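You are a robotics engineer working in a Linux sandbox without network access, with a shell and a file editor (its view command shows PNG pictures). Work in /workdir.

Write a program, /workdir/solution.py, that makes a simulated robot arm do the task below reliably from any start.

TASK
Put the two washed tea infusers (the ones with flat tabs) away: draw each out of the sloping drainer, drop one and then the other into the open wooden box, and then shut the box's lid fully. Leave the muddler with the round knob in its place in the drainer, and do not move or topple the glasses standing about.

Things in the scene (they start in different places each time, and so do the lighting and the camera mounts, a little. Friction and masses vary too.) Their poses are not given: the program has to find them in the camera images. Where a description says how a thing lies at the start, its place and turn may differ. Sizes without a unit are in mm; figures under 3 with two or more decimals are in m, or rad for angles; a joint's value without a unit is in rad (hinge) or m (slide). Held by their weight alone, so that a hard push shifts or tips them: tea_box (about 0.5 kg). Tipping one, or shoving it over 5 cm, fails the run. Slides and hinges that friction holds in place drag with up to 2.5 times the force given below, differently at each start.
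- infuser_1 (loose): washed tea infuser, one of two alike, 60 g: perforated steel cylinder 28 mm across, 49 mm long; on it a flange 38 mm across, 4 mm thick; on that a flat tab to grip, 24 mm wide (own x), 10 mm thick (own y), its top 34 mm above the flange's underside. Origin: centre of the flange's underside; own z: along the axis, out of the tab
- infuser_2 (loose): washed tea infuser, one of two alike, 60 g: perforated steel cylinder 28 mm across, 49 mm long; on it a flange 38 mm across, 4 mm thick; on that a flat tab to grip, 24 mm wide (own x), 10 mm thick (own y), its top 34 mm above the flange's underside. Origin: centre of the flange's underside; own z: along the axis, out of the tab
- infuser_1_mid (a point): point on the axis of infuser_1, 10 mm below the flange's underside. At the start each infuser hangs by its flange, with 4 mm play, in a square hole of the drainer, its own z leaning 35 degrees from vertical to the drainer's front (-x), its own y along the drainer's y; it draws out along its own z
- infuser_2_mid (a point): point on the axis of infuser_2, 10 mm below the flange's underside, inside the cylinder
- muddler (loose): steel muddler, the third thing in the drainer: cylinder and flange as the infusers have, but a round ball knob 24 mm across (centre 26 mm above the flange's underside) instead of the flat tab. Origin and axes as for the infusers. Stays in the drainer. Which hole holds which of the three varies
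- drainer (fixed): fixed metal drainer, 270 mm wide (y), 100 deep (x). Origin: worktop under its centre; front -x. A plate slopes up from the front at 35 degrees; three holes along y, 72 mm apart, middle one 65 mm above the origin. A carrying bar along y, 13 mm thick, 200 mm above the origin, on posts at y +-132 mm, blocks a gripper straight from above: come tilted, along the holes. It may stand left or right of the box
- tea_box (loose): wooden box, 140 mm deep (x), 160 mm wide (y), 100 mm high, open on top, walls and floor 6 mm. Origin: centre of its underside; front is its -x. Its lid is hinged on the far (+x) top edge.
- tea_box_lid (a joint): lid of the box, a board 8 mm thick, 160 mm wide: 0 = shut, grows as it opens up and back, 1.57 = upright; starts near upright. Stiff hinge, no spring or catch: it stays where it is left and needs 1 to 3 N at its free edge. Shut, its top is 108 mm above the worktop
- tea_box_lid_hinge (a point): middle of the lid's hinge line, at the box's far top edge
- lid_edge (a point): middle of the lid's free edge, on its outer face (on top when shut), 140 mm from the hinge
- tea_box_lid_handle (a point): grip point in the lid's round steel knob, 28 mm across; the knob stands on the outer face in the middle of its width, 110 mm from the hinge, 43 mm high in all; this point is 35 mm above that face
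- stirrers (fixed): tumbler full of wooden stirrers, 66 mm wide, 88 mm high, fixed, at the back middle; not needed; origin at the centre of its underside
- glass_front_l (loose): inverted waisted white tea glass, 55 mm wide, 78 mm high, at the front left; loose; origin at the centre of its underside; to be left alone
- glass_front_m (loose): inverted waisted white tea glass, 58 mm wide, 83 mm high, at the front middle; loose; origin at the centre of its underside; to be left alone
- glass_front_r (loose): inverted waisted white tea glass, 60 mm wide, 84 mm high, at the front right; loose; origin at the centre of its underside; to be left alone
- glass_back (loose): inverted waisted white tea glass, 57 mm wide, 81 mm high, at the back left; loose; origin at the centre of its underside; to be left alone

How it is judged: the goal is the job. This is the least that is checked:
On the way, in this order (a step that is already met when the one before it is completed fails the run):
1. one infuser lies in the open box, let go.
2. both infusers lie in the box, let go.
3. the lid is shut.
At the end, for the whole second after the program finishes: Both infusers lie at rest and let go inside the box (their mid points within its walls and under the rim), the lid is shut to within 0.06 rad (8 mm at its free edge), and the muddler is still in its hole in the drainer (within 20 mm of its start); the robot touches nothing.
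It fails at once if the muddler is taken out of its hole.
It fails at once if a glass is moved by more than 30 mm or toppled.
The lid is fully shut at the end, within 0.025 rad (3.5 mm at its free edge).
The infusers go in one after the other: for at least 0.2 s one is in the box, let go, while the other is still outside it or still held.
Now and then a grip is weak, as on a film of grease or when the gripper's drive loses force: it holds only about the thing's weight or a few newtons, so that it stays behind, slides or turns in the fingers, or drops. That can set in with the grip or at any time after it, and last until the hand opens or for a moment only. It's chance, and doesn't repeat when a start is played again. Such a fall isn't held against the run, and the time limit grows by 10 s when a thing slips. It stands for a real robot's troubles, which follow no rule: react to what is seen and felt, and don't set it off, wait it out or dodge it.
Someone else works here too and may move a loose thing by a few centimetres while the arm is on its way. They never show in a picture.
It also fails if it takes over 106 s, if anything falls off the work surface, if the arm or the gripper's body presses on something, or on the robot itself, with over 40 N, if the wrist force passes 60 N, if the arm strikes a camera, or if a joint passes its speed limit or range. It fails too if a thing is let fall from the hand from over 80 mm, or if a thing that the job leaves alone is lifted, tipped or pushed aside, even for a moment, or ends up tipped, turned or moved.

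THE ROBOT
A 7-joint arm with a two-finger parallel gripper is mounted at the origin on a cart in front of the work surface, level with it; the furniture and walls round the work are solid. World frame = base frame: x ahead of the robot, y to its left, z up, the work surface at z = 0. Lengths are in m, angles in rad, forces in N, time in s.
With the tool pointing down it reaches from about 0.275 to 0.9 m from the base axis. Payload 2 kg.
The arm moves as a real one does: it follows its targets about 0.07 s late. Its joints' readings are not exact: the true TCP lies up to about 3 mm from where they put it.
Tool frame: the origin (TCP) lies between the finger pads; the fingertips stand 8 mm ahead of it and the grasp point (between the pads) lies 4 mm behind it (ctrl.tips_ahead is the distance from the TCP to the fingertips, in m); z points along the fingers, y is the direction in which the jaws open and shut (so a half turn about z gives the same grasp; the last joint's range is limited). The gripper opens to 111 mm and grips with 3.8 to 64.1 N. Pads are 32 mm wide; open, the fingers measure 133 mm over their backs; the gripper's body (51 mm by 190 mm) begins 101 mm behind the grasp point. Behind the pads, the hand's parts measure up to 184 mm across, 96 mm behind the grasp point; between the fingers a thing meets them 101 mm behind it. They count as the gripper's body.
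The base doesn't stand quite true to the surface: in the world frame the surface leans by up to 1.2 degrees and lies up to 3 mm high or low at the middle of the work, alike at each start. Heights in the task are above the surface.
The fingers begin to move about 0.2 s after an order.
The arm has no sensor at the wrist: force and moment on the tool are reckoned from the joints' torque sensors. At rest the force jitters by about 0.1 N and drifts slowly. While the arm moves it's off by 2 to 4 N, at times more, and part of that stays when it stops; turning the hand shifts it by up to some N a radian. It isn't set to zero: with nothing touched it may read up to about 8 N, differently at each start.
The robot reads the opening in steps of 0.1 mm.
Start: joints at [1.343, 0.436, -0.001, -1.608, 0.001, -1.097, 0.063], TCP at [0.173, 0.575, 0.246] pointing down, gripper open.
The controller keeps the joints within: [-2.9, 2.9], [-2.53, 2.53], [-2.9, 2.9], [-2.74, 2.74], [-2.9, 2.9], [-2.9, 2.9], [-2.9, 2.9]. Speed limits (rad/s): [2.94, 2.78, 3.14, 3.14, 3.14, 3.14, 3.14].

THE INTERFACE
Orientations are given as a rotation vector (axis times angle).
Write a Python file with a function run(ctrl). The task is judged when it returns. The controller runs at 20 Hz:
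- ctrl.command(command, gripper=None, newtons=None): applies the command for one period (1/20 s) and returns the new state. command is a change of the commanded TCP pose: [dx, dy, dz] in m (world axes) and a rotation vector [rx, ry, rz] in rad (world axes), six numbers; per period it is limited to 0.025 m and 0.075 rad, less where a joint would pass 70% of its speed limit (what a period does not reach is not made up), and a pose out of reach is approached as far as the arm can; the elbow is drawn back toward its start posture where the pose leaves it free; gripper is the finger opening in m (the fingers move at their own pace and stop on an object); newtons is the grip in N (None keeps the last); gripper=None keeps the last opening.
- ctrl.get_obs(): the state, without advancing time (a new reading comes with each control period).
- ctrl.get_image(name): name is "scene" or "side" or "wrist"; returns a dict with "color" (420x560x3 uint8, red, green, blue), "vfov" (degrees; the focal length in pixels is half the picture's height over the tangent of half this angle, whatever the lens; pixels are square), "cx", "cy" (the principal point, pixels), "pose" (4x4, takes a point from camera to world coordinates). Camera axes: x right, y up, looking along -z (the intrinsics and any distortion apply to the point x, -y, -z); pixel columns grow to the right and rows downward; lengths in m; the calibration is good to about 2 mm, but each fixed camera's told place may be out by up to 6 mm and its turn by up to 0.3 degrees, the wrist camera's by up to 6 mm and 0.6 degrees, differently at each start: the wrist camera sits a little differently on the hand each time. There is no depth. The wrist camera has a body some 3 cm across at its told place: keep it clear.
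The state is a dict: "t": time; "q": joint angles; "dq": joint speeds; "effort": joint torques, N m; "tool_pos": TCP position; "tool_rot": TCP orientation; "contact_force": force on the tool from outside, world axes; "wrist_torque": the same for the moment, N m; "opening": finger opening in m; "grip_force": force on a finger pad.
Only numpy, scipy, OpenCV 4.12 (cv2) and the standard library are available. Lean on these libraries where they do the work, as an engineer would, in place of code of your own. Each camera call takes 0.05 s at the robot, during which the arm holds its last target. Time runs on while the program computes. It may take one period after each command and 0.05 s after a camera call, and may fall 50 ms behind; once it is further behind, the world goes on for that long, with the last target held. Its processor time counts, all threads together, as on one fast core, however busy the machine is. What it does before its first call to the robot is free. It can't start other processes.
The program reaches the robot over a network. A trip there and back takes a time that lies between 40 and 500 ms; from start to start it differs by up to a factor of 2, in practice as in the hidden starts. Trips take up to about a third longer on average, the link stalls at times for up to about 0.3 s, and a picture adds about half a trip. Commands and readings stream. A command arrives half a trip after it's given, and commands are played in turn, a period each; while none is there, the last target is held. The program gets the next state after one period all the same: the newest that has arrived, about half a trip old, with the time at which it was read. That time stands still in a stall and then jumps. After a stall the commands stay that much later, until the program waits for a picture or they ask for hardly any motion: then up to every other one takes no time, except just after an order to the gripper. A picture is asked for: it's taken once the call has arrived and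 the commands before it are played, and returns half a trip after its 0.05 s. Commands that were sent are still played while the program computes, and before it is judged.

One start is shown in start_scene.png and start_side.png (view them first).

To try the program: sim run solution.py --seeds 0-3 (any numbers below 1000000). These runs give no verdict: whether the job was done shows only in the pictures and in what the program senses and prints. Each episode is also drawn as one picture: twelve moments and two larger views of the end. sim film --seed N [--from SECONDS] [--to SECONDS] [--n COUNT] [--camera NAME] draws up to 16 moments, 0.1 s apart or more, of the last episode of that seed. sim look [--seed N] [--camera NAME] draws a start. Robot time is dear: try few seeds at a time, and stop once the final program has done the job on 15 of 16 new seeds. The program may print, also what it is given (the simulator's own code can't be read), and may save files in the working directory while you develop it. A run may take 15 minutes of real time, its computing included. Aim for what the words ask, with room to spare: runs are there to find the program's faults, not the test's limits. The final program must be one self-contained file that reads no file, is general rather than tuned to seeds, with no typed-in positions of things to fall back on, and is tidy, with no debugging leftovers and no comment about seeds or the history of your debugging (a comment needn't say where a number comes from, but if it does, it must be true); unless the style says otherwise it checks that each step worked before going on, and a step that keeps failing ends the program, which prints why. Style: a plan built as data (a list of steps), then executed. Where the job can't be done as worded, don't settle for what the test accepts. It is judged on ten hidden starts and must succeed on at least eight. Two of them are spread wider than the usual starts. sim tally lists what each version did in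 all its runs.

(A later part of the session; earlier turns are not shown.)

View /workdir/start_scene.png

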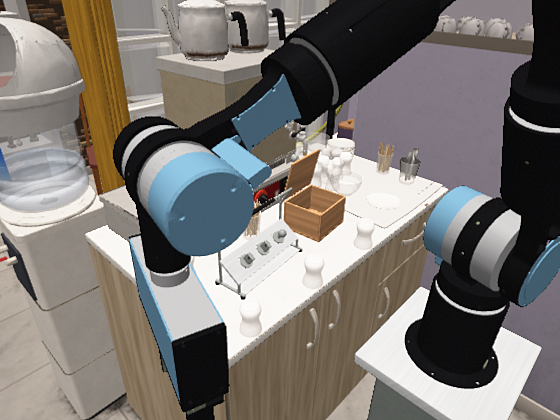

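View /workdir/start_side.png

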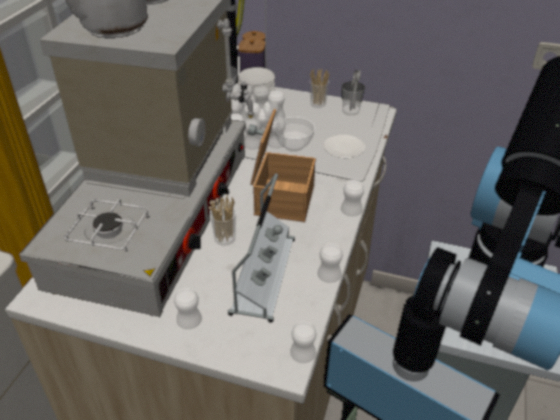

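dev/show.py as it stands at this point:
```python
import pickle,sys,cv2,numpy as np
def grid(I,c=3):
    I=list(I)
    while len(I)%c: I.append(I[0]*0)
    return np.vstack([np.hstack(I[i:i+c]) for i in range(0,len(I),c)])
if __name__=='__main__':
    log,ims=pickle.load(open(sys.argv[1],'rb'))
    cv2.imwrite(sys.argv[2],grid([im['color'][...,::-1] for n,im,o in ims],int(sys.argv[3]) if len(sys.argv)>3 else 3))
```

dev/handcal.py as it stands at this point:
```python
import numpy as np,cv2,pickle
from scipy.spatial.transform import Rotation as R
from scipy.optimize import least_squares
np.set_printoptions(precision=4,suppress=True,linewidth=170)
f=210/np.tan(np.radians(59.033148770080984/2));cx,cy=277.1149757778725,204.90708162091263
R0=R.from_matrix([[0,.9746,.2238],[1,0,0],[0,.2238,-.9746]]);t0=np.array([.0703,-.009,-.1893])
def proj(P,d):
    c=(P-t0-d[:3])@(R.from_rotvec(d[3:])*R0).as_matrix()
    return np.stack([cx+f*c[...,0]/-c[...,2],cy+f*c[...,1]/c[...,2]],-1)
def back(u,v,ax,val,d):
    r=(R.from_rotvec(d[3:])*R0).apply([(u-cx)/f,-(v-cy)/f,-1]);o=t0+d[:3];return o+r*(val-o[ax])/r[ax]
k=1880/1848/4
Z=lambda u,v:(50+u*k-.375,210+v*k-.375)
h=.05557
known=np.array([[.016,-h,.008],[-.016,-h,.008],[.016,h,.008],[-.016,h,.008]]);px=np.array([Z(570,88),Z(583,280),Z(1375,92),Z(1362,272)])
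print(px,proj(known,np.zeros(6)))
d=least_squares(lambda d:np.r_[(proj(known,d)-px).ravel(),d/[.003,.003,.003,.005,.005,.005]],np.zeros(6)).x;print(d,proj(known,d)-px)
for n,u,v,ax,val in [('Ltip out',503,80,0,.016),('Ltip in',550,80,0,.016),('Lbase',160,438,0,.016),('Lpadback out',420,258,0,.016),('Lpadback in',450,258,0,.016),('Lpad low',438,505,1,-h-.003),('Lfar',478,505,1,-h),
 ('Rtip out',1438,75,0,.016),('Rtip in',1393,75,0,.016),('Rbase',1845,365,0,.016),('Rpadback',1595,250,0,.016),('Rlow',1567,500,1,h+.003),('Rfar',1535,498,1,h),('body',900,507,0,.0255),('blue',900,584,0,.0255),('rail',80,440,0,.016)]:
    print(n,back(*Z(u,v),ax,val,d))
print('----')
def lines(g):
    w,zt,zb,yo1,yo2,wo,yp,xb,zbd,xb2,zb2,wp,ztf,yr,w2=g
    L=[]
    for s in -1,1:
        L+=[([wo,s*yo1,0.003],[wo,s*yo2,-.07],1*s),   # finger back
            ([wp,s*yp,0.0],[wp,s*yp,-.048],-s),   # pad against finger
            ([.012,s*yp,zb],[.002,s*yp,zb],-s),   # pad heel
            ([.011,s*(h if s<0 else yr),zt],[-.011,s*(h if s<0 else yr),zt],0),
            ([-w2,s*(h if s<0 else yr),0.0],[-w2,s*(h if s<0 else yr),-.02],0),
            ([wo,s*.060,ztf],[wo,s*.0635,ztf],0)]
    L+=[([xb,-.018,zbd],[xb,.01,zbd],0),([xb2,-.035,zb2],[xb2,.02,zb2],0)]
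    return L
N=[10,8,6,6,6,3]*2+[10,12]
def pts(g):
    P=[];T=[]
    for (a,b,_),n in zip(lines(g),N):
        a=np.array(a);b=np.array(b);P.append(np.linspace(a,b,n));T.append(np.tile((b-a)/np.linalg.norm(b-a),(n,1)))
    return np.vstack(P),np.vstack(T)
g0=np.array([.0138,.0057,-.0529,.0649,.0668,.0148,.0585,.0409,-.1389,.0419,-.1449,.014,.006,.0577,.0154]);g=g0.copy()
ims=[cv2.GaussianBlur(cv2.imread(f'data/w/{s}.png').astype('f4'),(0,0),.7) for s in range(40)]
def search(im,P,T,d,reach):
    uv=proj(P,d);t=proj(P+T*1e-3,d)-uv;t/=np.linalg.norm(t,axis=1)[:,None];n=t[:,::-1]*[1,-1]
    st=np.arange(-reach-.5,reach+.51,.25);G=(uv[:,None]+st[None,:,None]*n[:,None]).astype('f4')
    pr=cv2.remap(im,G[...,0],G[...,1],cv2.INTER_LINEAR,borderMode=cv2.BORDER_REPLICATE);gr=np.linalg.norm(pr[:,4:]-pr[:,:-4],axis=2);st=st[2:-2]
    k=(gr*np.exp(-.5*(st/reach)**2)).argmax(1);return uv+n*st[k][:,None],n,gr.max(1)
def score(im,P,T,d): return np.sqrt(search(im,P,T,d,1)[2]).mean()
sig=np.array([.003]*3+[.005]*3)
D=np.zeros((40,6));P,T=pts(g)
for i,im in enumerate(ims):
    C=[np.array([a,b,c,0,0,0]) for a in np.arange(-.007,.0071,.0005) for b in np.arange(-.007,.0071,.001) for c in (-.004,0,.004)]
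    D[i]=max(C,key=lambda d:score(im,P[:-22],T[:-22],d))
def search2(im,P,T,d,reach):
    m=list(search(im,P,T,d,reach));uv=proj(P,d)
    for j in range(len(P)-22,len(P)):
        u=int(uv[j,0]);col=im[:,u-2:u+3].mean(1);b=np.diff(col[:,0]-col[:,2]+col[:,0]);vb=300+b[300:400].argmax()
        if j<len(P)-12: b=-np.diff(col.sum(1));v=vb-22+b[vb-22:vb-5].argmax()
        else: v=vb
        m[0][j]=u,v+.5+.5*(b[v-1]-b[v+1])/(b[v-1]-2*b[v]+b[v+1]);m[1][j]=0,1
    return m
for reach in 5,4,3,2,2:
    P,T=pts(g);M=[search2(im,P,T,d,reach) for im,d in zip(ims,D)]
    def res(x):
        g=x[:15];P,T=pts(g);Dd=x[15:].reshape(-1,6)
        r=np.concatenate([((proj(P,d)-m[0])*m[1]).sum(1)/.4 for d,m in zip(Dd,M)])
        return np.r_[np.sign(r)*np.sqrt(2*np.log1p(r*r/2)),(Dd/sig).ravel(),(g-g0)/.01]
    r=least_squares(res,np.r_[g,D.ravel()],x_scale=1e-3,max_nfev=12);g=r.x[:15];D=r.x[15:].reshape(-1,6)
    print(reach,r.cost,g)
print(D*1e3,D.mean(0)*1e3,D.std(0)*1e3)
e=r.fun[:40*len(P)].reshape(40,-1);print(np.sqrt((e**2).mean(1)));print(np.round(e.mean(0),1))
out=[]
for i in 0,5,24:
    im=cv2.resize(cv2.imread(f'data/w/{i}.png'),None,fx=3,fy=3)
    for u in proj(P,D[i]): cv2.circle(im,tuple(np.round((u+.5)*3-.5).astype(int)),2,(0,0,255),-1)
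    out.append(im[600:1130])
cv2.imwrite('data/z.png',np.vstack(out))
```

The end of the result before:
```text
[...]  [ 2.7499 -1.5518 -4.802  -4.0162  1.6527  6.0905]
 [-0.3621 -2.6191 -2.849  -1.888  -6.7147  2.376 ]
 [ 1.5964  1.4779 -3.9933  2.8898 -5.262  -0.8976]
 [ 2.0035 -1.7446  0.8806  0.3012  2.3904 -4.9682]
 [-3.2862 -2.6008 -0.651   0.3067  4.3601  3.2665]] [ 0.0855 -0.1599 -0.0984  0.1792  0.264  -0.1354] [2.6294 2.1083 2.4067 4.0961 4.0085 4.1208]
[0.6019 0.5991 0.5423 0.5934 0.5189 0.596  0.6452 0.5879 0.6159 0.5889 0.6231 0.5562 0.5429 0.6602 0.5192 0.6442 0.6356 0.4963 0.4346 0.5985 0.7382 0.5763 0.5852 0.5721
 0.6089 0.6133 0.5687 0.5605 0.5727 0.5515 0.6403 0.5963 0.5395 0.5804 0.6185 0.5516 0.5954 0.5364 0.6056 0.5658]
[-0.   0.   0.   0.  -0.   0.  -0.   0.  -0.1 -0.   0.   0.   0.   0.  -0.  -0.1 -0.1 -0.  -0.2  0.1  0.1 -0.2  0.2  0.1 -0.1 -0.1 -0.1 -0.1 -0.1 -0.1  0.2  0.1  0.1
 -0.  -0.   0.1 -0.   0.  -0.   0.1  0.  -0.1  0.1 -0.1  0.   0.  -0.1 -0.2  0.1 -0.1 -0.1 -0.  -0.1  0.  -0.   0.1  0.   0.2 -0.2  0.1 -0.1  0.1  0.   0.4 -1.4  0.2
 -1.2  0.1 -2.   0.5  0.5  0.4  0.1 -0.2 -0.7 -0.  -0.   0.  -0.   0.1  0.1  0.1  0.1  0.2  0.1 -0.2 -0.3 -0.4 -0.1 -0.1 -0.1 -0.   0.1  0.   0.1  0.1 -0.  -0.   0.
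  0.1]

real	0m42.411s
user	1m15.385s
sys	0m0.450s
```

```bash
cd /workdir; cat > dev/vision.py <<'E'
import itertools
from dataclasses import dataclass, field

import cv2
import numpy as np
from scipy.optimize import least_squares, minimize
from scipy.spatial.transform import Rotation

cv2.setNumThreads(1)

X, Y, Z = np.eye(3)


class Failure(Exception):
    """A step did not work; the message says why."""


# ---------------------------------------------------------------- frames

def frame(pos=(0, 0, 0), rotvec=(0, 0, 0)):
    pose = np.eye(4)
    pose[:3, :3] = cv2.Rodrigues(np.array(rotvec, float))[0]
    pose[:3, 3] = pos
    return pose


def apply(pose, points):
    return np.asarray(points) @ pose[:3, :3].T + pose[:3, 3]


def unapply(pose, points):
    return (np.asarray(points) - pose[:3, 3]) @ pose[:3, :3]


def unit(v):
    return v / np.maximum(np.linalg.norm(v, axis=-1, keepdims=True), 1e-12)


def standing(p):
    """Frame of a thing on the worktop from (x, y, z, roll, pitch, yaw)."""
    return frame(p[:3], (p[3], p[4], 0)) @ frame(rotvec=p[5] * Z)


def hand_pose(pos, tilt, yaw=0.0):
    """Tool pose pointing down, its fingers leaning ahead by tilt."""
    return frame(pos, yaw * Z) @ frame(rotvec=-tilt * Y) @ frame(rotvec=np.pi * X)


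def corners(block):
    return np.array(list(itertools.product(*zip(*block))), float)


# ---------------------------------------------------------------- shapes
# A block is an axis-aligned (low corner, high corner) in its part's frame.

SLOPE = np.radians(35)
HOLES = [frame((0, y, 0.065), -SLOPE * Y) for y in (0.072, 0.0, -0.072)]
PLATE = ((-0.042, -0.135, -0.003), (0.042, 0.135, 0.0))
BAR_Z, BAR_END, BAR_RADIUS = 0.200, 0.132, 0.004
SLEEVE_END, SLEEVE_RADIUS = 0.050, 0.0065
KNEE_X, KNEE_Z = 0.035, 0.140
TAB = ((-0.012, -0.005, 0.004), (0.012, 0.005, 0.034))
FLANGE_RADIUS, FLANGE_TOP = 0.019, 0.004
CUP_RADIUS, CUP_LENGTH = 0.014, 0.049
BALL_Z, BALL_RADIUS = 0.026, 0.012
HOLE_HALF = 0.016

BOX = ((-0.070, -0.080, 0.0), (0.070, 0.080, 0.100))
CAVITY = ((-0.064, -0.074, 0.006), (0.064, 0.074, 0.100))
WALLS = [((-0.070, -0.080, 0), (-0.064, 0.080, 0.1)), ((0.064, -0.080, 0), (0.070, 0.080, 0.1)),
         ((-0.070, -0.080, 0), (0.070, -0.074, 0.1)), ((-0.070, 0.074, 0), (0.070, 0.080, 0.1))]
HINGE = np.array([0.070, 0.0, 0.100])
LID = ((-0.140, -0.080, 0.0), (0.0, 0.080, 0.008))
KNOB = np.array([-0.110, 0.0, 0.043])
KNOB_RADIUS = 0.014


def lid_frame(angle):
    return frame(HINGE, angle * Y)


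# ---------------------------------------------------------------- outlines
# An outline is an array of rows (point, direction of the edge through it).

def line(a, b, count):
    a, b = np.array(a, float), np.array(b, float)
    points = a + np.outer((np.arange(count) + 0.5) / count, b - a)
    return np.hstack([points, np.tile(unit(b - a), (count, 1))])


def ring(centre, axis, radius, count):
    u = unit(np.cross(axis, X if abs(axis[0]) < 0.9 else Y))
    v = np.cross(axis, u)
    a = np.linspace(0, 2 * np.pi, count, endpoint=False)[:, None]
    return np.hstack([centre + radius * (u * np.cos(a) + v * np.sin(a)), v * np.cos(a) - u * np.sin(a)])


def rod(a, b, radius, count, eye):
    a, b = np.array(a, float), np.array(b, float)
    side = radius * unit(np.cross(b - a, eye - a))
    return np.vstack([line(a + s * side, b + s * side, count) for s in (-1, 1)])


def block_edges(block, spacing):
    return np.vstack([line(a, b, max(1, round(np.linalg.norm(a - b) / spacing)))
                      for a, b in itertools.combinations(corners(block), 2) if np.sum(a != b) == 1])


def behind(points, eye, block):
    """Which points the block hides from the eye."""
    ray = points - eye
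    ray = np.where(np.abs(ray) < 1e-9, 1e-9, ray)
    t0, t1 = (np.add(block[0], 3e-4) - eye) / ray, (np.subtract(block[1], 3e-4) - eye) / ray
    enter, leave = np.minimum(t0, t1).max(1), np.maximum(t0, t1).min(1)
    return (enter < leave) & (enter < 1) & (leave > 0)


def in_sight(outline, eye, blocks, pose=np.eye(4)):
    """The part of an outline that the blocks, placed at pose, do not hide."""
    points, eye = unapply(pose, outline[:, :3]), unapply(pose, eye)
    return outline[~np.any([behind(points, eye, block) for block in blocks], axis=0)]


def placed(pose, outline):
    return np.hstack([apply(pose, outline[:, :3]), outline[:, 3:] @ pose[:3, :3].T])


# ---------------------------------------------------------------- pictures

class View:
    """One picture with its camera model; `blind` marks pixels that show the hand."""

    def __init__(self, shot, pose):
        self.color = cv2.GaussianBlur(shot["color"].astype(np.float32), (0, 0), 0.7)
        self.rows, self.cols = self.color.shape[:2]
        self.focal = self.rows / 2 / np.tan(np.radians(shot["vfov"]) / 2)
        self.centre = np.array([shot["cx"], shot["cy"]])
        self.pose, self.eye = pose, pose[:3, 3]
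        self.blind = np.zeros((self.rows, self.cols), np.uint8)

    def project(self, points):
        c = unapply(self.pose, points)
        return self.centre + self.focal * c[..., :2] * (1, -1) / np.maximum(-c[..., 2:], 5e-3)

    def on_level(self, pixel, z):
        ray = self.pose[:3, :3] @ np.append((pixel - self.centre) * (1, -1) / self.focal, -1)
        return self.eye + ray * (z - self.eye[2]) / ray[2]

    def paint(self, canvas, points, scale=1.0):
        """Fill the silhouette of the convex hull of world points."""
        hull = cv2.convexHull(np.round(self.project(points) * scale * 16).astype(np.int32))
        return cv2.fillConvexPoly(canvas, hull, 1, shift=4)

    def sample(self, image, pixels):
        pixels = pixels.astype(np.float32)
        return cv2.remap(image, pixels[..., 0], pixels[..., 1], cv2.INTER_LINEAR, borderMode=cv2.BORDER_REPLICATE)

    def sees(self, pixels):
        inside = np.all((pixels > 3) & (pixels < (self.cols - 4, self.rows - 4)), axis=-1)
        u, v = np.moveaxis(np.where(inside[..., None], pixels, 0).astype(int), -1, 0)
        return inside & (self.blind[v, u] == 0)

    def edges_near(self, outline, reach):
        """Per outline point: the edge found across it, the search direction and the edge's contrast."""
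        pixels = self.project(outline[:, :3])
        across = unit(self.project(outline[:, :3] + 1e-3 * outline[:, 3:]) - pixels)[:, ::-1] * (1, -1)
        steps = np.arange(-reach - 0.75, reach + 0.76, 0.25)
        line_up = pixels[:, None] + steps[:, None] * across[:, None]
        along = across[:, None, ::-1] * (1, -1)
        profile = sum(self.sample(self.color, line_up + k * along) for k in (-1, 0, 1)) / 3
        slope, steps = np.linalg.norm(profile[:, 4:] - profile[:, :-4], axis=2), steps[2:-2]
        peaks = (slope[:, 1:-1] >= slope[:, 2:]) & (slope[:, 1:-1] >= slope[:, :-2])
        slope, steps = slope[:, 1:-1] * peaks, steps[1:-1]
        best = np.argmax(np.sqrt(slope) * np.exp(-0.7 * (steps / reach) ** 2), axis=1)
        return pixels + across * steps[best, None], across, slope[np.arange(len(best)), best]

    def support(self, outline, reach=1.0):
        """Share, 0 to 1, of the visible outline that lies on edges in the picture."""
        outline = outline[self.sees(self.project(outline[:, :3]))]
        return edge_weight(self.edges_near(outline, reach)[2]).mean() if len(outline) > 5 else 0.0

    def wood(self):
        """Mask of wood-coloured pixels, with the white worktop as the colour reference."""
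        seen = self.color[::4, ::4][self.blind[::4, ::4] == 0]
        pale = seen[np.ptp(seen, axis=1) < 0.25 * seen.max(1)]
        white = np.median(pale[pale.sum(1) >= np.median(pale.sum(1))], axis=0)
        r, g, b = np.moveaxis(self.color / white, 2, 0)
        total = r + g + b + 0.05
        return (r - b > 0.11 * total) & (g - b > 0.025 * total) & (r > g) & (self.blind == 0)


def edge_weight(contrast):
    return contrast ** 2 / (contrast ** 2 + 5.0 ** 2)


def fit(model, views, guess, mean, sigma, reaches):
    """Pull a model's outline onto the pictures' edges; returns its parameters and their support.

    model(p, eye) gives the outline seen from eye, in parts; model.frames(p) the parts' frames.
    mean and sigma are what is known of the parameters beforehand.
    """
    p = np.array(guess, float)
    for reach in reaches:
        matches = []
        for view in views:
            for part, (pose, outline) in enumerate(zip(model.frames(p), model(p, view.eye))):
                outline = outline[view.sees(view.project(apply(pose, outline[:, :3])))]
                if len(outline):
                    found, across, contrast = view.edges_near(placed(pose, outline), reach)
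                    matches.append((view, part, outline[:, :3], found, across, edge_weight(contrast)))
        if not matches:
            return p, 0.0

        def residuals(q):
            frames = model.frames(q)
            miss = np.concatenate([np.sum((view.project(apply(frames[part], points)) - found) * across, 1)
                                   for view, part, points, found, across, _ in matches])
            scale = 0.25 * reach + 0.2
            robust = np.sign(miss) * scale * np.sqrt(np.log1p((miss / scale) ** 2))
            return np.append(robust * np.concatenate([m[5] for m in matches]), (q - mean) / sigma)

        p = least_squares(residuals, p, x_scale=np.minimum(sigma, 0.01), method="lm", max_nfev=4 * (len(p) + 1)).x
    return p, np.mean([view.support(world_outline(model, p, view.eye)) for view in views])


def world_outline(model, p, eye):
    return np.vstack([placed(*part) for part in zip(model.frames(p), model(p, eye))])


# ---------------------------------------------------------------- the hand in its own camera

class HandModel:
    """Edges of the fully open hand, in the tool frame; p is the error of the told camera mount."""

    def __init__(self, mount):
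        self.mount = mount
        lines = [((0.0256, -0.018, -0.1147), (0.0256, 0.010, -0.1147), 10),
                 ((0.0259, -0.035, -0.1223), (0.0259, 0.020, -0.1223), 12)]
        for s, face in ((-1, 0.0556), (1, 0.0578)):
            lines += [((0.0155, s * 0.0643, 0.003), (0.0155, s * 0.0662, -0.070), 10),
                      ((0.0146, s * 0.0581, 0.0), (0.0146, s * 0.0581, -0.048), 8),
                      ((0.012, s * 0.0581, -0.0541), (0.002, s * 0.0581, -0.0541), 6),
                      ((0.0155, s * 0.0595, 0.0044), (0.0155, s * 0.064, 0.0044), 4)]
        lines += [((0.011, -0.0556, 0.0055), (-0.011, -0.0556, 0.0055), 6),
                  ((-0.0153, -0.0556, 0.0), (-0.0153, -0.0556, -0.020), 6)]
        self.outline = np.vstack([line(*entry) for entry in lines])

    def true_mount(self, p):
        return frame(self.mount[:3, 3] + p[:3], p[3:]) @ frame(rotvec=cv2.Rodrigues(self.mount[:3, :3])[0].ravel())

    def frames(self, p):
        return [np.linalg.inv(self.true_mount(p))]

    def __call__(self, p, eye):
        return [self.outline]


def calibrate_mount(shot, told):
    """The wrist camera's true pose on the hand, from where the hand shows in its picture."""
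    model, view = HandModel(told), View(shot, np.eye(4))
    grey = np.sqrt(view.color.sum(2))
    contrast = cv2.GaussianBlur(cv2.magnitude(cv2.Sobel(grey, -1, 1, 0), cv2.Sobel(grey, -1, 0, 1)), (0, 0), 1.2)
    shifts = np.mgrid[-0.008:0.0081:0.0005, -0.008:0.0081:0.001, -0.006:0.0061:0.002].reshape(3, -1).T
    pixels = view.project(unapply(told, model.outline[None, :, :3] - shifts[:, None]))
    scores = np.sqrt(view.sample(contrast, pixels)).mean(1)
    p, support = max((fit(model, [view], np.append(shifts[k], np.zeros(3)), np.zeros(6),
                          np.repeat([0.005, 0.008], 3), (4, 2, 1.5)) for k in np.argsort(-scores)[:12:3]),
                     key=lambda result: result[1])
    if support < 0.7:
        raise Failure("the fingers were not recognised in the wrist picture")
    return model.true_mount(p)


def hand_blocks(opening):
    """Body and fingers, in the tool frame."""
    half = opening / 2
    return [((-0.026, -0.095, -0.180), (0.026, 0.095, -0.105)),
            ((-0.017, -0.092, -0.105), (0.017, 0.092, -0.086)),
            ((-0.016, half, -0.100), (0.016, half + 0.012, 0.008)),
            ((-0.016, -half - 0.012, -0.100), (0.016, -half, 0.008))]


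# ---------------------------------------------------------------- drainer

BAR = ((-SLEEVE_RADIUS - 0.002, -BAR_END, BAR_Z - SLEEVE_RADIUS), (SLEEVE_RADIUS + 0.002, BAR_END, BAR_Z + SLEEVE_RADIUS))
ON_WORKTOP = np.array([0.05, 0.05, 0.004, 0.010, 0.010, 0.3])


def drainer_rods():
    rods = [((0, -SLEEVE_END, BAR_Z), (0, SLEEVE_END, BAR_Z), SLEEVE_RADIUS)]
    for s in (-1, 1):
        top, knee = (0, s * BAR_END, BAR_Z), (KNEE_X, s * BAR_END, KNEE_Z)
        rods += [((0, s * SLEEVE_END, BAR_Z), top, BAR_RADIUS), (top, knee, BAR_RADIUS),
                 (knee, (KNEE_X, s * BAR_END, 0.095), BAR_RADIUS)]
    return rods


class DrainerModel:
    def frames(self, p):
        return [standing(p)]

    def __call__(self, p, eye):
        eye = unapply(standing(p), eye)
        parts = [rod(a, b, radius, round(np.linalg.norm(np.subtract(a, b)) / 0.008), eye) for a, b, radius in drainer_rods()]
        side = 0.8 * SLEEVE_RADIUS * unit(np.cross(Y, eye - BAR_Z * Z))
        parts += [line(end - side, end + side, 4) for end in BAR_Z * Z + np.outer((-1, 1), SLEEVE_END * Y)]
        flat = (PLATE[0][:2] + (0.0,), PLATE[1])
        lower = [placed(HOLES[1], line(a, b, round(np.linalg.norm(a - b) / 0.01)))
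                 for a, b in itertools.combinations(np.unique(corners(flat), axis=0), 2) if np.sum(a != b) == 1]
        lower += [placed(hole @ frame(SEAT), head_outline("flange", unapply(hole, eye))) for hole in HOLES]
        return [np.vstack(parts + [in_sight(np.vstack(lower), eye, [BAR])])]


SEAT = np.array([-0.002, 0.0, 0.0])


def head_outline(kind, eye):
    """What shows of a hole's content, in the content's frame."""
    if kind == "infuser":
        return in_sight(block_edges(TAB, 0.003), eye, [TAB])
    if kind == "muddler":
        return ring(BALL_Z * Z, unit(eye - BALL_Z * Z), BALL_RADIUS, 30)
    if kind == "empty":
        square = [(-1, -1, 0), (-1, 1, 0), (1, 1, 0), (1, -1, 0)] * np.array(HOLE_HALF) - SEAT
        return np.vstack([line(square[k - 1], square[k], 8) for k in range(4)])
    head = ((-0.012, -0.011, 0.012), (0.012, 0.011, 0.036))
    return in_sight(ring(FLANGE_TOP * Z, Z, FLANGE_RADIUS, 28), eye, [head])


class ContentModel:
    """What hangs in one hole; p is its shift along the plate and its turn about its axis."""

    def __init__(self, drainer, hole, kinds):
        self.drainer, self.seat, self.kinds = drainer, drainer @ HOLES[hole] @ frame(SEAT), kinds

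    def frames(self, p):
        return [self.seat @ frame((p[0], p[1], 0), p[2] * Z)]

    def __call__(self, p, eye):
        pose = self.frames(p)[0]
        outline = np.vstack([head_outline(kind, unapply(pose, eye)) for kind in self.kinds])
        return [in_sight(outline, unapply(pose, eye), [BAR], np.linalg.inv(pose) @ self.drainer)]


def find_drainer(view):
    """Search the picture, flattened at the bar's height, for the bar's dark sleeve; then fit."""
    cell = 0.002
    middle = view.on_level(view.centre - (0, 60), BAR_Z)
    grid = np.stack([*np.mgrid[-75:76, -140:141] * cell, np.zeros((151, 281))], axis=-1)
    shade = np.log(view.color.mean(2) + 20)
    candidates = []
    for yaw in np.radians(np.arange(-45, 46, 3)):
        points = apply(frame(middle, yaw * Z), grid)
        pixels = view.project(points)
        flat = view.sample(shade, pixels)
        strip, tip = cv2.blur(flat, (45, 3)), cv2.blur(flat, (5, 3))
        darkest = cv2.dilate(tip, np.ones((1, 41), np.uint8))
        around = [np.roll(strip, k, 0) for k in (-6, 6)] + [np.roll(tip, k, 1) for k in (-30, 30)]
        score = np.where(view.sees(pixels), np.min(around, axis=0) - (strip + darkest) / 2, -1)
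        best = np.unravel_index(np.argmax(score), score.shape)
        candidates.append((score[best], np.r_[points[best][:2], 0, 0, 0, yaw]))
    candidates.sort(key=lambda entry: -entry[0])
    p, support = max((fit(DrainerModel(), [view], guess, guess, ON_WORKTOP, (4, 3, 2, 1.5)) for _, guess in candidates[:3]),
                     key=lambda result: result[1])
    if support < 0.45:
        raise Failure("the drainer was not found")
    return p, support


def read_holes(view, drainer):
    """Per hole and kind of content: how well the picture supports it, and its fitted frame."""
    sigma, readings = np.array([0.0015, 0.0015, 0.06]), []
    for hole in range(3):
        reading = {}
        for kind in ("infuser", "muddler", "empty"):
            model = ContentModel(drainer, hole, [kind] if kind == "empty" else [kind, "flange"])
            p, _ = fit(model, [view], np.zeros(3), np.zeros(3), sigma / (3 if kind == "empty" else 1), (3, 2, 1.5))
            reading[kind] = view.support(world_outline(ContentModel(drainer, hole, [kind]), p, view.eye)), model.frames(p)[0]
        readings.append(reading)
    return readings


# ---------------------------------------------------------------- box

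class BoxModel:
    """Box and lid; p is the box's pose on the worktop followed by the lid's angle."""

    body = np.vstack([block_edges(BOX, 0.008), block_edges(CAVITY, 0.012)])
    lid = block_edges(LID, 0.008)

    def frames(self, p):
        return [standing(p), standing(p) @ lid_frame(p[6])]

    def __call__(self, p, eye):
        eye, hinge = unapply(standing(p), eye), lid_frame(p[6])
        floor = (BOX[0], BOX[1][:2] + (CAVITY[0][2],))
        body = in_sight(in_sight(self.body, eye, WALLS + [floor]), eye, [LID], hinge)
        lid = in_sight(in_sight(placed(hinge, self.lid), eye, WALLS), eye, [LID], hinge)
        return [body, placed(np.linalg.inv(hinge), lid)]


def box_silhouette(view, p, scale=1.0):
    canvas = np.zeros((round(view.rows * scale), round(view.cols * scale)), np.uint8)
    for pose, block in zip(BoxModel().frames(p), (BOX, LID)):
        view.paint(canvas, apply(pose, corners(block)), scale)
    return canvas


def find_box(view, known=None, lid_angles=(np.pi / 2,)):
    """Match the box's silhouette to the wood-coloured pixels; then fit its edges."""
    wood = view.wood()
    gain = cv2.resize(np.where(view.blind, 0, np.where(wood, 1, -1)).astype(np.float32), None, fx=0.5, fy=0.5,
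                      interpolation=cv2.INTER_AREA)
    if known is None:
        solid = cv2.morphologyEx(wood.astype(np.uint8), cv2.MORPH_OPEN, np.ones((15, 15), np.uint8))
        _, _, stats, centres = cv2.connectedComponentsWithStats(solid)
        blobs = 1 + np.argsort(-stats[1:, cv2.CC_STAT_AREA])[:2]
        starts = [np.r_[view.on_level(centres[k], 0.1)[:2], 0, 0, 0, yaw, lid_angles[0]] for k in blobs for yaw in (-0.25, 0.25)]
    else:
        starts = [np.append(known[:6], angle) for angle in lid_angles]
    free, results = [0, 1, 5, 6], []
    for start in starts:
        def misfit(q, p=start.copy()):
            p[free] = q
            return -cv2.sumElems(gain * box_silhouette(view, p, 0.5))[0] + 300 * (q[3] - start[6]) ** 2

        simplex = start[free] + np.vstack([np.zeros(4), np.diag([0.02, 0.02, 0.15, 0.1])])
        guess = start.copy()
        guess[free] = minimize(misfit, start[free], method="Nelder-Mead",
                               options=dict(initial_simplex=simplex, xatol=1e-3, fatol=5, maxfev=200)).x
        for begin in [guess] if known is None else [guess, start]:
            p, support = fit(BoxModel(), [view], begin, begin, np.append(ON_WORKTOP, 0.3), (6, 4, 2.5, 1.5))
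            inside = (box_silhouette(view, p) > 0) & (view.blind == 0)
            results.append((p, support * (wood[inside].mean() if inside.any() else 0)))
    p, quality = max(results, key=lambda result: result[1], default=(None, 0))
    if quality < 0.4:
        raise Failure("the box was not found")
    return p, quality


def wrist_view(shot, tool, correction, opening):
    view = View(shot, shot["pose"] @ correction)
    for block in hand_blocks(opening):
        view.paint(view.blind, apply(tool, corners(block)))
    view.paint(view.blind, apply(tool, corners(((-0.026, -0.095, -0.15), (0.0262, 0.095, -0.114)))))
    view.blind = cv2.dilate(view.blind, np.ones((7, 7), np.uint8))
    return view
E
cat > dev/t1.py <<'E'
import sys,pickle,time;sys.path.insert(0,'dev')
from vision import *
from show import grid
np.set_printoptions(precision=4,suppress=True,linewidth=170)
def draw(view,outs,k=2):
    im=cv2.resize(view.color[...,::-1].astype('u1'),None,fx=k,fy=k,interpolation=cv2.INTER_CUBIC)
    im[cv2.resize(view.blind,None,fx=k,fy=k)>0,2]=70
    for o in outs:
        for u in view.project(o[:,:3]):
            if abs(u).max()<2000: cv2.circle(im,tuple(np.round((u+.5)*k-.5).astype(int)),1,(0,0,255),-1)
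    return im
if __name__=='__main__':
  out=[]
  for f in 'a0','a1':
    ims=[x for x in pickle.load(open(f'data/{f}.pkl','rb'))[1] if x[0]=='wrist']
    for i,(n,im,o) in enumerate(ims):
        T=frame(o['tool_pos'],o['tool_rot']);told=np.linalg.inv(T)@im['pose']
        t=time.process_time();M=calibrate_mount(im,told);C=np.linalg.inv(told)@M;print(f,i,'mount',(M-told)[:3,3]*1e3,cv2.Rodrigues(C[:3,:3])[0].ravel()*1e3,time.process_time()-t)
        v=wrist_view(im,T,C,o['opening']);O=[]
        for fn,m in (find_drainer,DrainerModel()),(find_box,BoxModel()):
            try:
                t=time.process_time();p,s=fn(v);print('   ',p,s,time.process_time()-t);O.append(world_outline(m,p,v.eye))
                if fn is find_drainer: print('     ',[{k:round(float(r[0]),2) for k,r in h.items()} for h in read_holes(v,standing(p))])
            except Failure as e:print(e)
        if i in(1,2,4):out.append(draw(v,O)[:680])
  cv2.imwrite('data/z.png',grid([out[k] for k in (0,3,1,4,2,5)],2))
E
python3 dev/t1.py
```

View /workdir/data/z.png

```text
a0 0 mount [ 2.3999 -2.6019  0.8225] [ 2.5076 -4.0461 -4.5034] 0.19917844099999993
    [ 0.491  -0.0541  0.0014  0.0098  0.0048 -0.1317] 0.8579835 0.34573473199999993
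      [{'infuser': 0.92, 'muddler': 0.26, 'empty': 0.16}, {'infuser': 0.85, 'muddler': 0.45, 'empty': 0.0}, {'infuser': 0.42, 'muddler': 0.93, 'empty': 0.36}]
    [0.5298 0.2551 0.0017 0.0138 0.0146 0.0796 1.4676] 0.825138292684916 0.47968676700000024
a0 1 mount [ 2.2755 -2.3717  0.8668] [ 2.7405 -4.1632 -5.0708] 0.17476106499999977
    [ 0.4919 -0.0545 -0.0071  0.0034  0.0004 -0.0942] 0.52370024 0.3627001070000002
      [{'infuser': 0.87, 'muddler': 0.11, 'empty': 0.84}, {'infuser': 0.78, 'muddler': 0.19, 'empty': 0.07}, {'infuser': 0.54, 'muddler': 0.65, 'empty': 0.01}]
    [0.529  0.2543 0.0026 0.0106 0.0096 0.0787 1.4698] 0.7423341016606133 0.47519832299999987
a0 2 mount [ 2.0961 -2.2115  0.9016] [ 2.5674 -3.9555 -4.9298] 0.16682966099999996
    [ 0.4896 -0.0563  0.0004  0.0047  0.0016 -0.13  ] 0.8681997 0.35450261800000016
      [{'infuser': 0.36, 'muddler': 0.0, 'empty': 0.6}, {'infuser': 0.71, 'muddler': 0.06, 'empty': 0.75}, {'infuser': 0.41, 'muddler': 0.97, 'empty': 0.52}]
    [ 0.5279  0.2559 -0.0014  0.0075  0.0078  0.0782  1.4723] 0.7603926905037492 0.31424715999999986
a0 3 mount [ 1.9089 -2.6296  0.849 ] [ 2.0757 -3.6107 -4.5852] 0.15874661000000057
the drainer was not found
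    [ 0.4713  0.2488 -0.     -0.0003 -0.0008  0.0719  1.3288] 0.5352672420155168 0.2802729450000001
a0 4 mount [ 2.1558 -3.0321  1.0395] [ 1.8534 -3.4637 -3.6464] 0.12398242899999978
    [ 0.4899 -0.056   0.0013  0.004   0.0054 -0.1347] 0.8564317 0.39347993900000056
      [{'infuser': 0.0, 'muddler': 0.0, 'empty': 0.58}, {'infuser': 0.0, 'muddler': 0.0, 'empty': 0.69}, {'infuser': 0.34, 'muddler': 0.94, 'empty': 0.59}]
    [ 0.5308  0.253  -0.0001  0.0115  0.0148  0.0828  1.4644] 0.8473024954002728 0.6559981220000006
a1 0 mount [1.412  3.6268 0.022 ] [ 3.0179 -0.7866 -3.9273] 0.282518563
    [0.535  0.0728 0.0007 0.0124 0.0037 0.1471] 0.83558345 0.4917561320000008
      [{'infuser': 0.38, 'muddler': 0.79, 'empty': 0.13}, {'infuser': 0.8, 'muddler': 0.16, 'empty': 0.2}, {'infuser': 0.81, 'muddler': 0.22, 'empty': 0.25}]
    [ 0.546  -0.2509  0.0014  0.0004  0.01   -0.0119  1.7358] 0.4718517568659655 0.3792251749999993
a1 1 mount [1.3798 4.0054 0.0573] [ 2.6754 -0.7108 -4.0617] 0.24676395200000023
    [0.5341 0.0714 0.0004 0.0064 0.003  0.147 ] 0.8952021 0.47528887799999886
      [{'infuser': 0.3, 'muddler': 0.81, 'empty': 0.25}, {'infuser': 0.79, 'muddler': 0.19, 'empty': 0.13}, {'infuser': 0.66, 'muddler': 0.2, 'empty': 0.14}]
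the box was not found
a1 2 mount [1.2596 4.1175 0.0191] [ 2.1562 -0.4458 -4.3145] 0.19639885900000031
    [0.5329 0.0698 0.0006 0.0015 0.0028 0.1457] 0.8023935 0.512978081
      [{'infuser': 0.35, 'muddler': 0.86, 'empty': 0.41}, {'infuser': 0.75, 'muddler': 0.37, 'empty': 0.41}, {'infuser': 0.75, 'muddler': 0.18, 'empty': 0.4}]
    [ 0.5451 -0.1966 -0.0019  0.0094  0.015  -0.0145  1.4211] 0.6949929685667894 0.7267667469999992
a1 3 mount [0.9874 3.7761 0.0327] [ 2.0788  0.2622 -4.1849] 0.25972405600000137
    [ 0.5326  0.07   -0.0035 -0.0025  0.0115  0.1413] 0.87573457 0.4829964370000006
      [{'infuser': 0.22, 'muddler': 0.9, 'empty': 0.51}, {'infuser': 0.83, 'muddler': 0.43, 'empty': 0.58}, {'infuser': 0.7, 'muddler': 0.28, 'empty': 0.72}]
    [ 0.5454 -0.1978 -0.0025  0.0037  0.0131 -0.0128  1.4188] 0.8533193168560027 0.605182022000001
a1 4 mount [1.1573 3.1481 0.255 ] [ 1.9105  0.1595 -2.7249] 0.15471846199999995
    [ 0.5346  0.0713 -0.0005  0.0081  0.0059  0.145 ] 0.7896176 0.5056311040000008
      [{'infuser': 0.24, 'muddler': 0.89, 'empty': 0.5}, {'infuser': 0.78, 'muddler': 0.31, 'empty': 0.5}, {'infuser': 0.79, 'muddler': 0.29, 'empty': 0.64}]
    [ 0.5453 -0.1982  0.0006 -0.0036 -0.0016 -0.0482  1.4355] 0.5155572099032375 0.7600632679999997
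```

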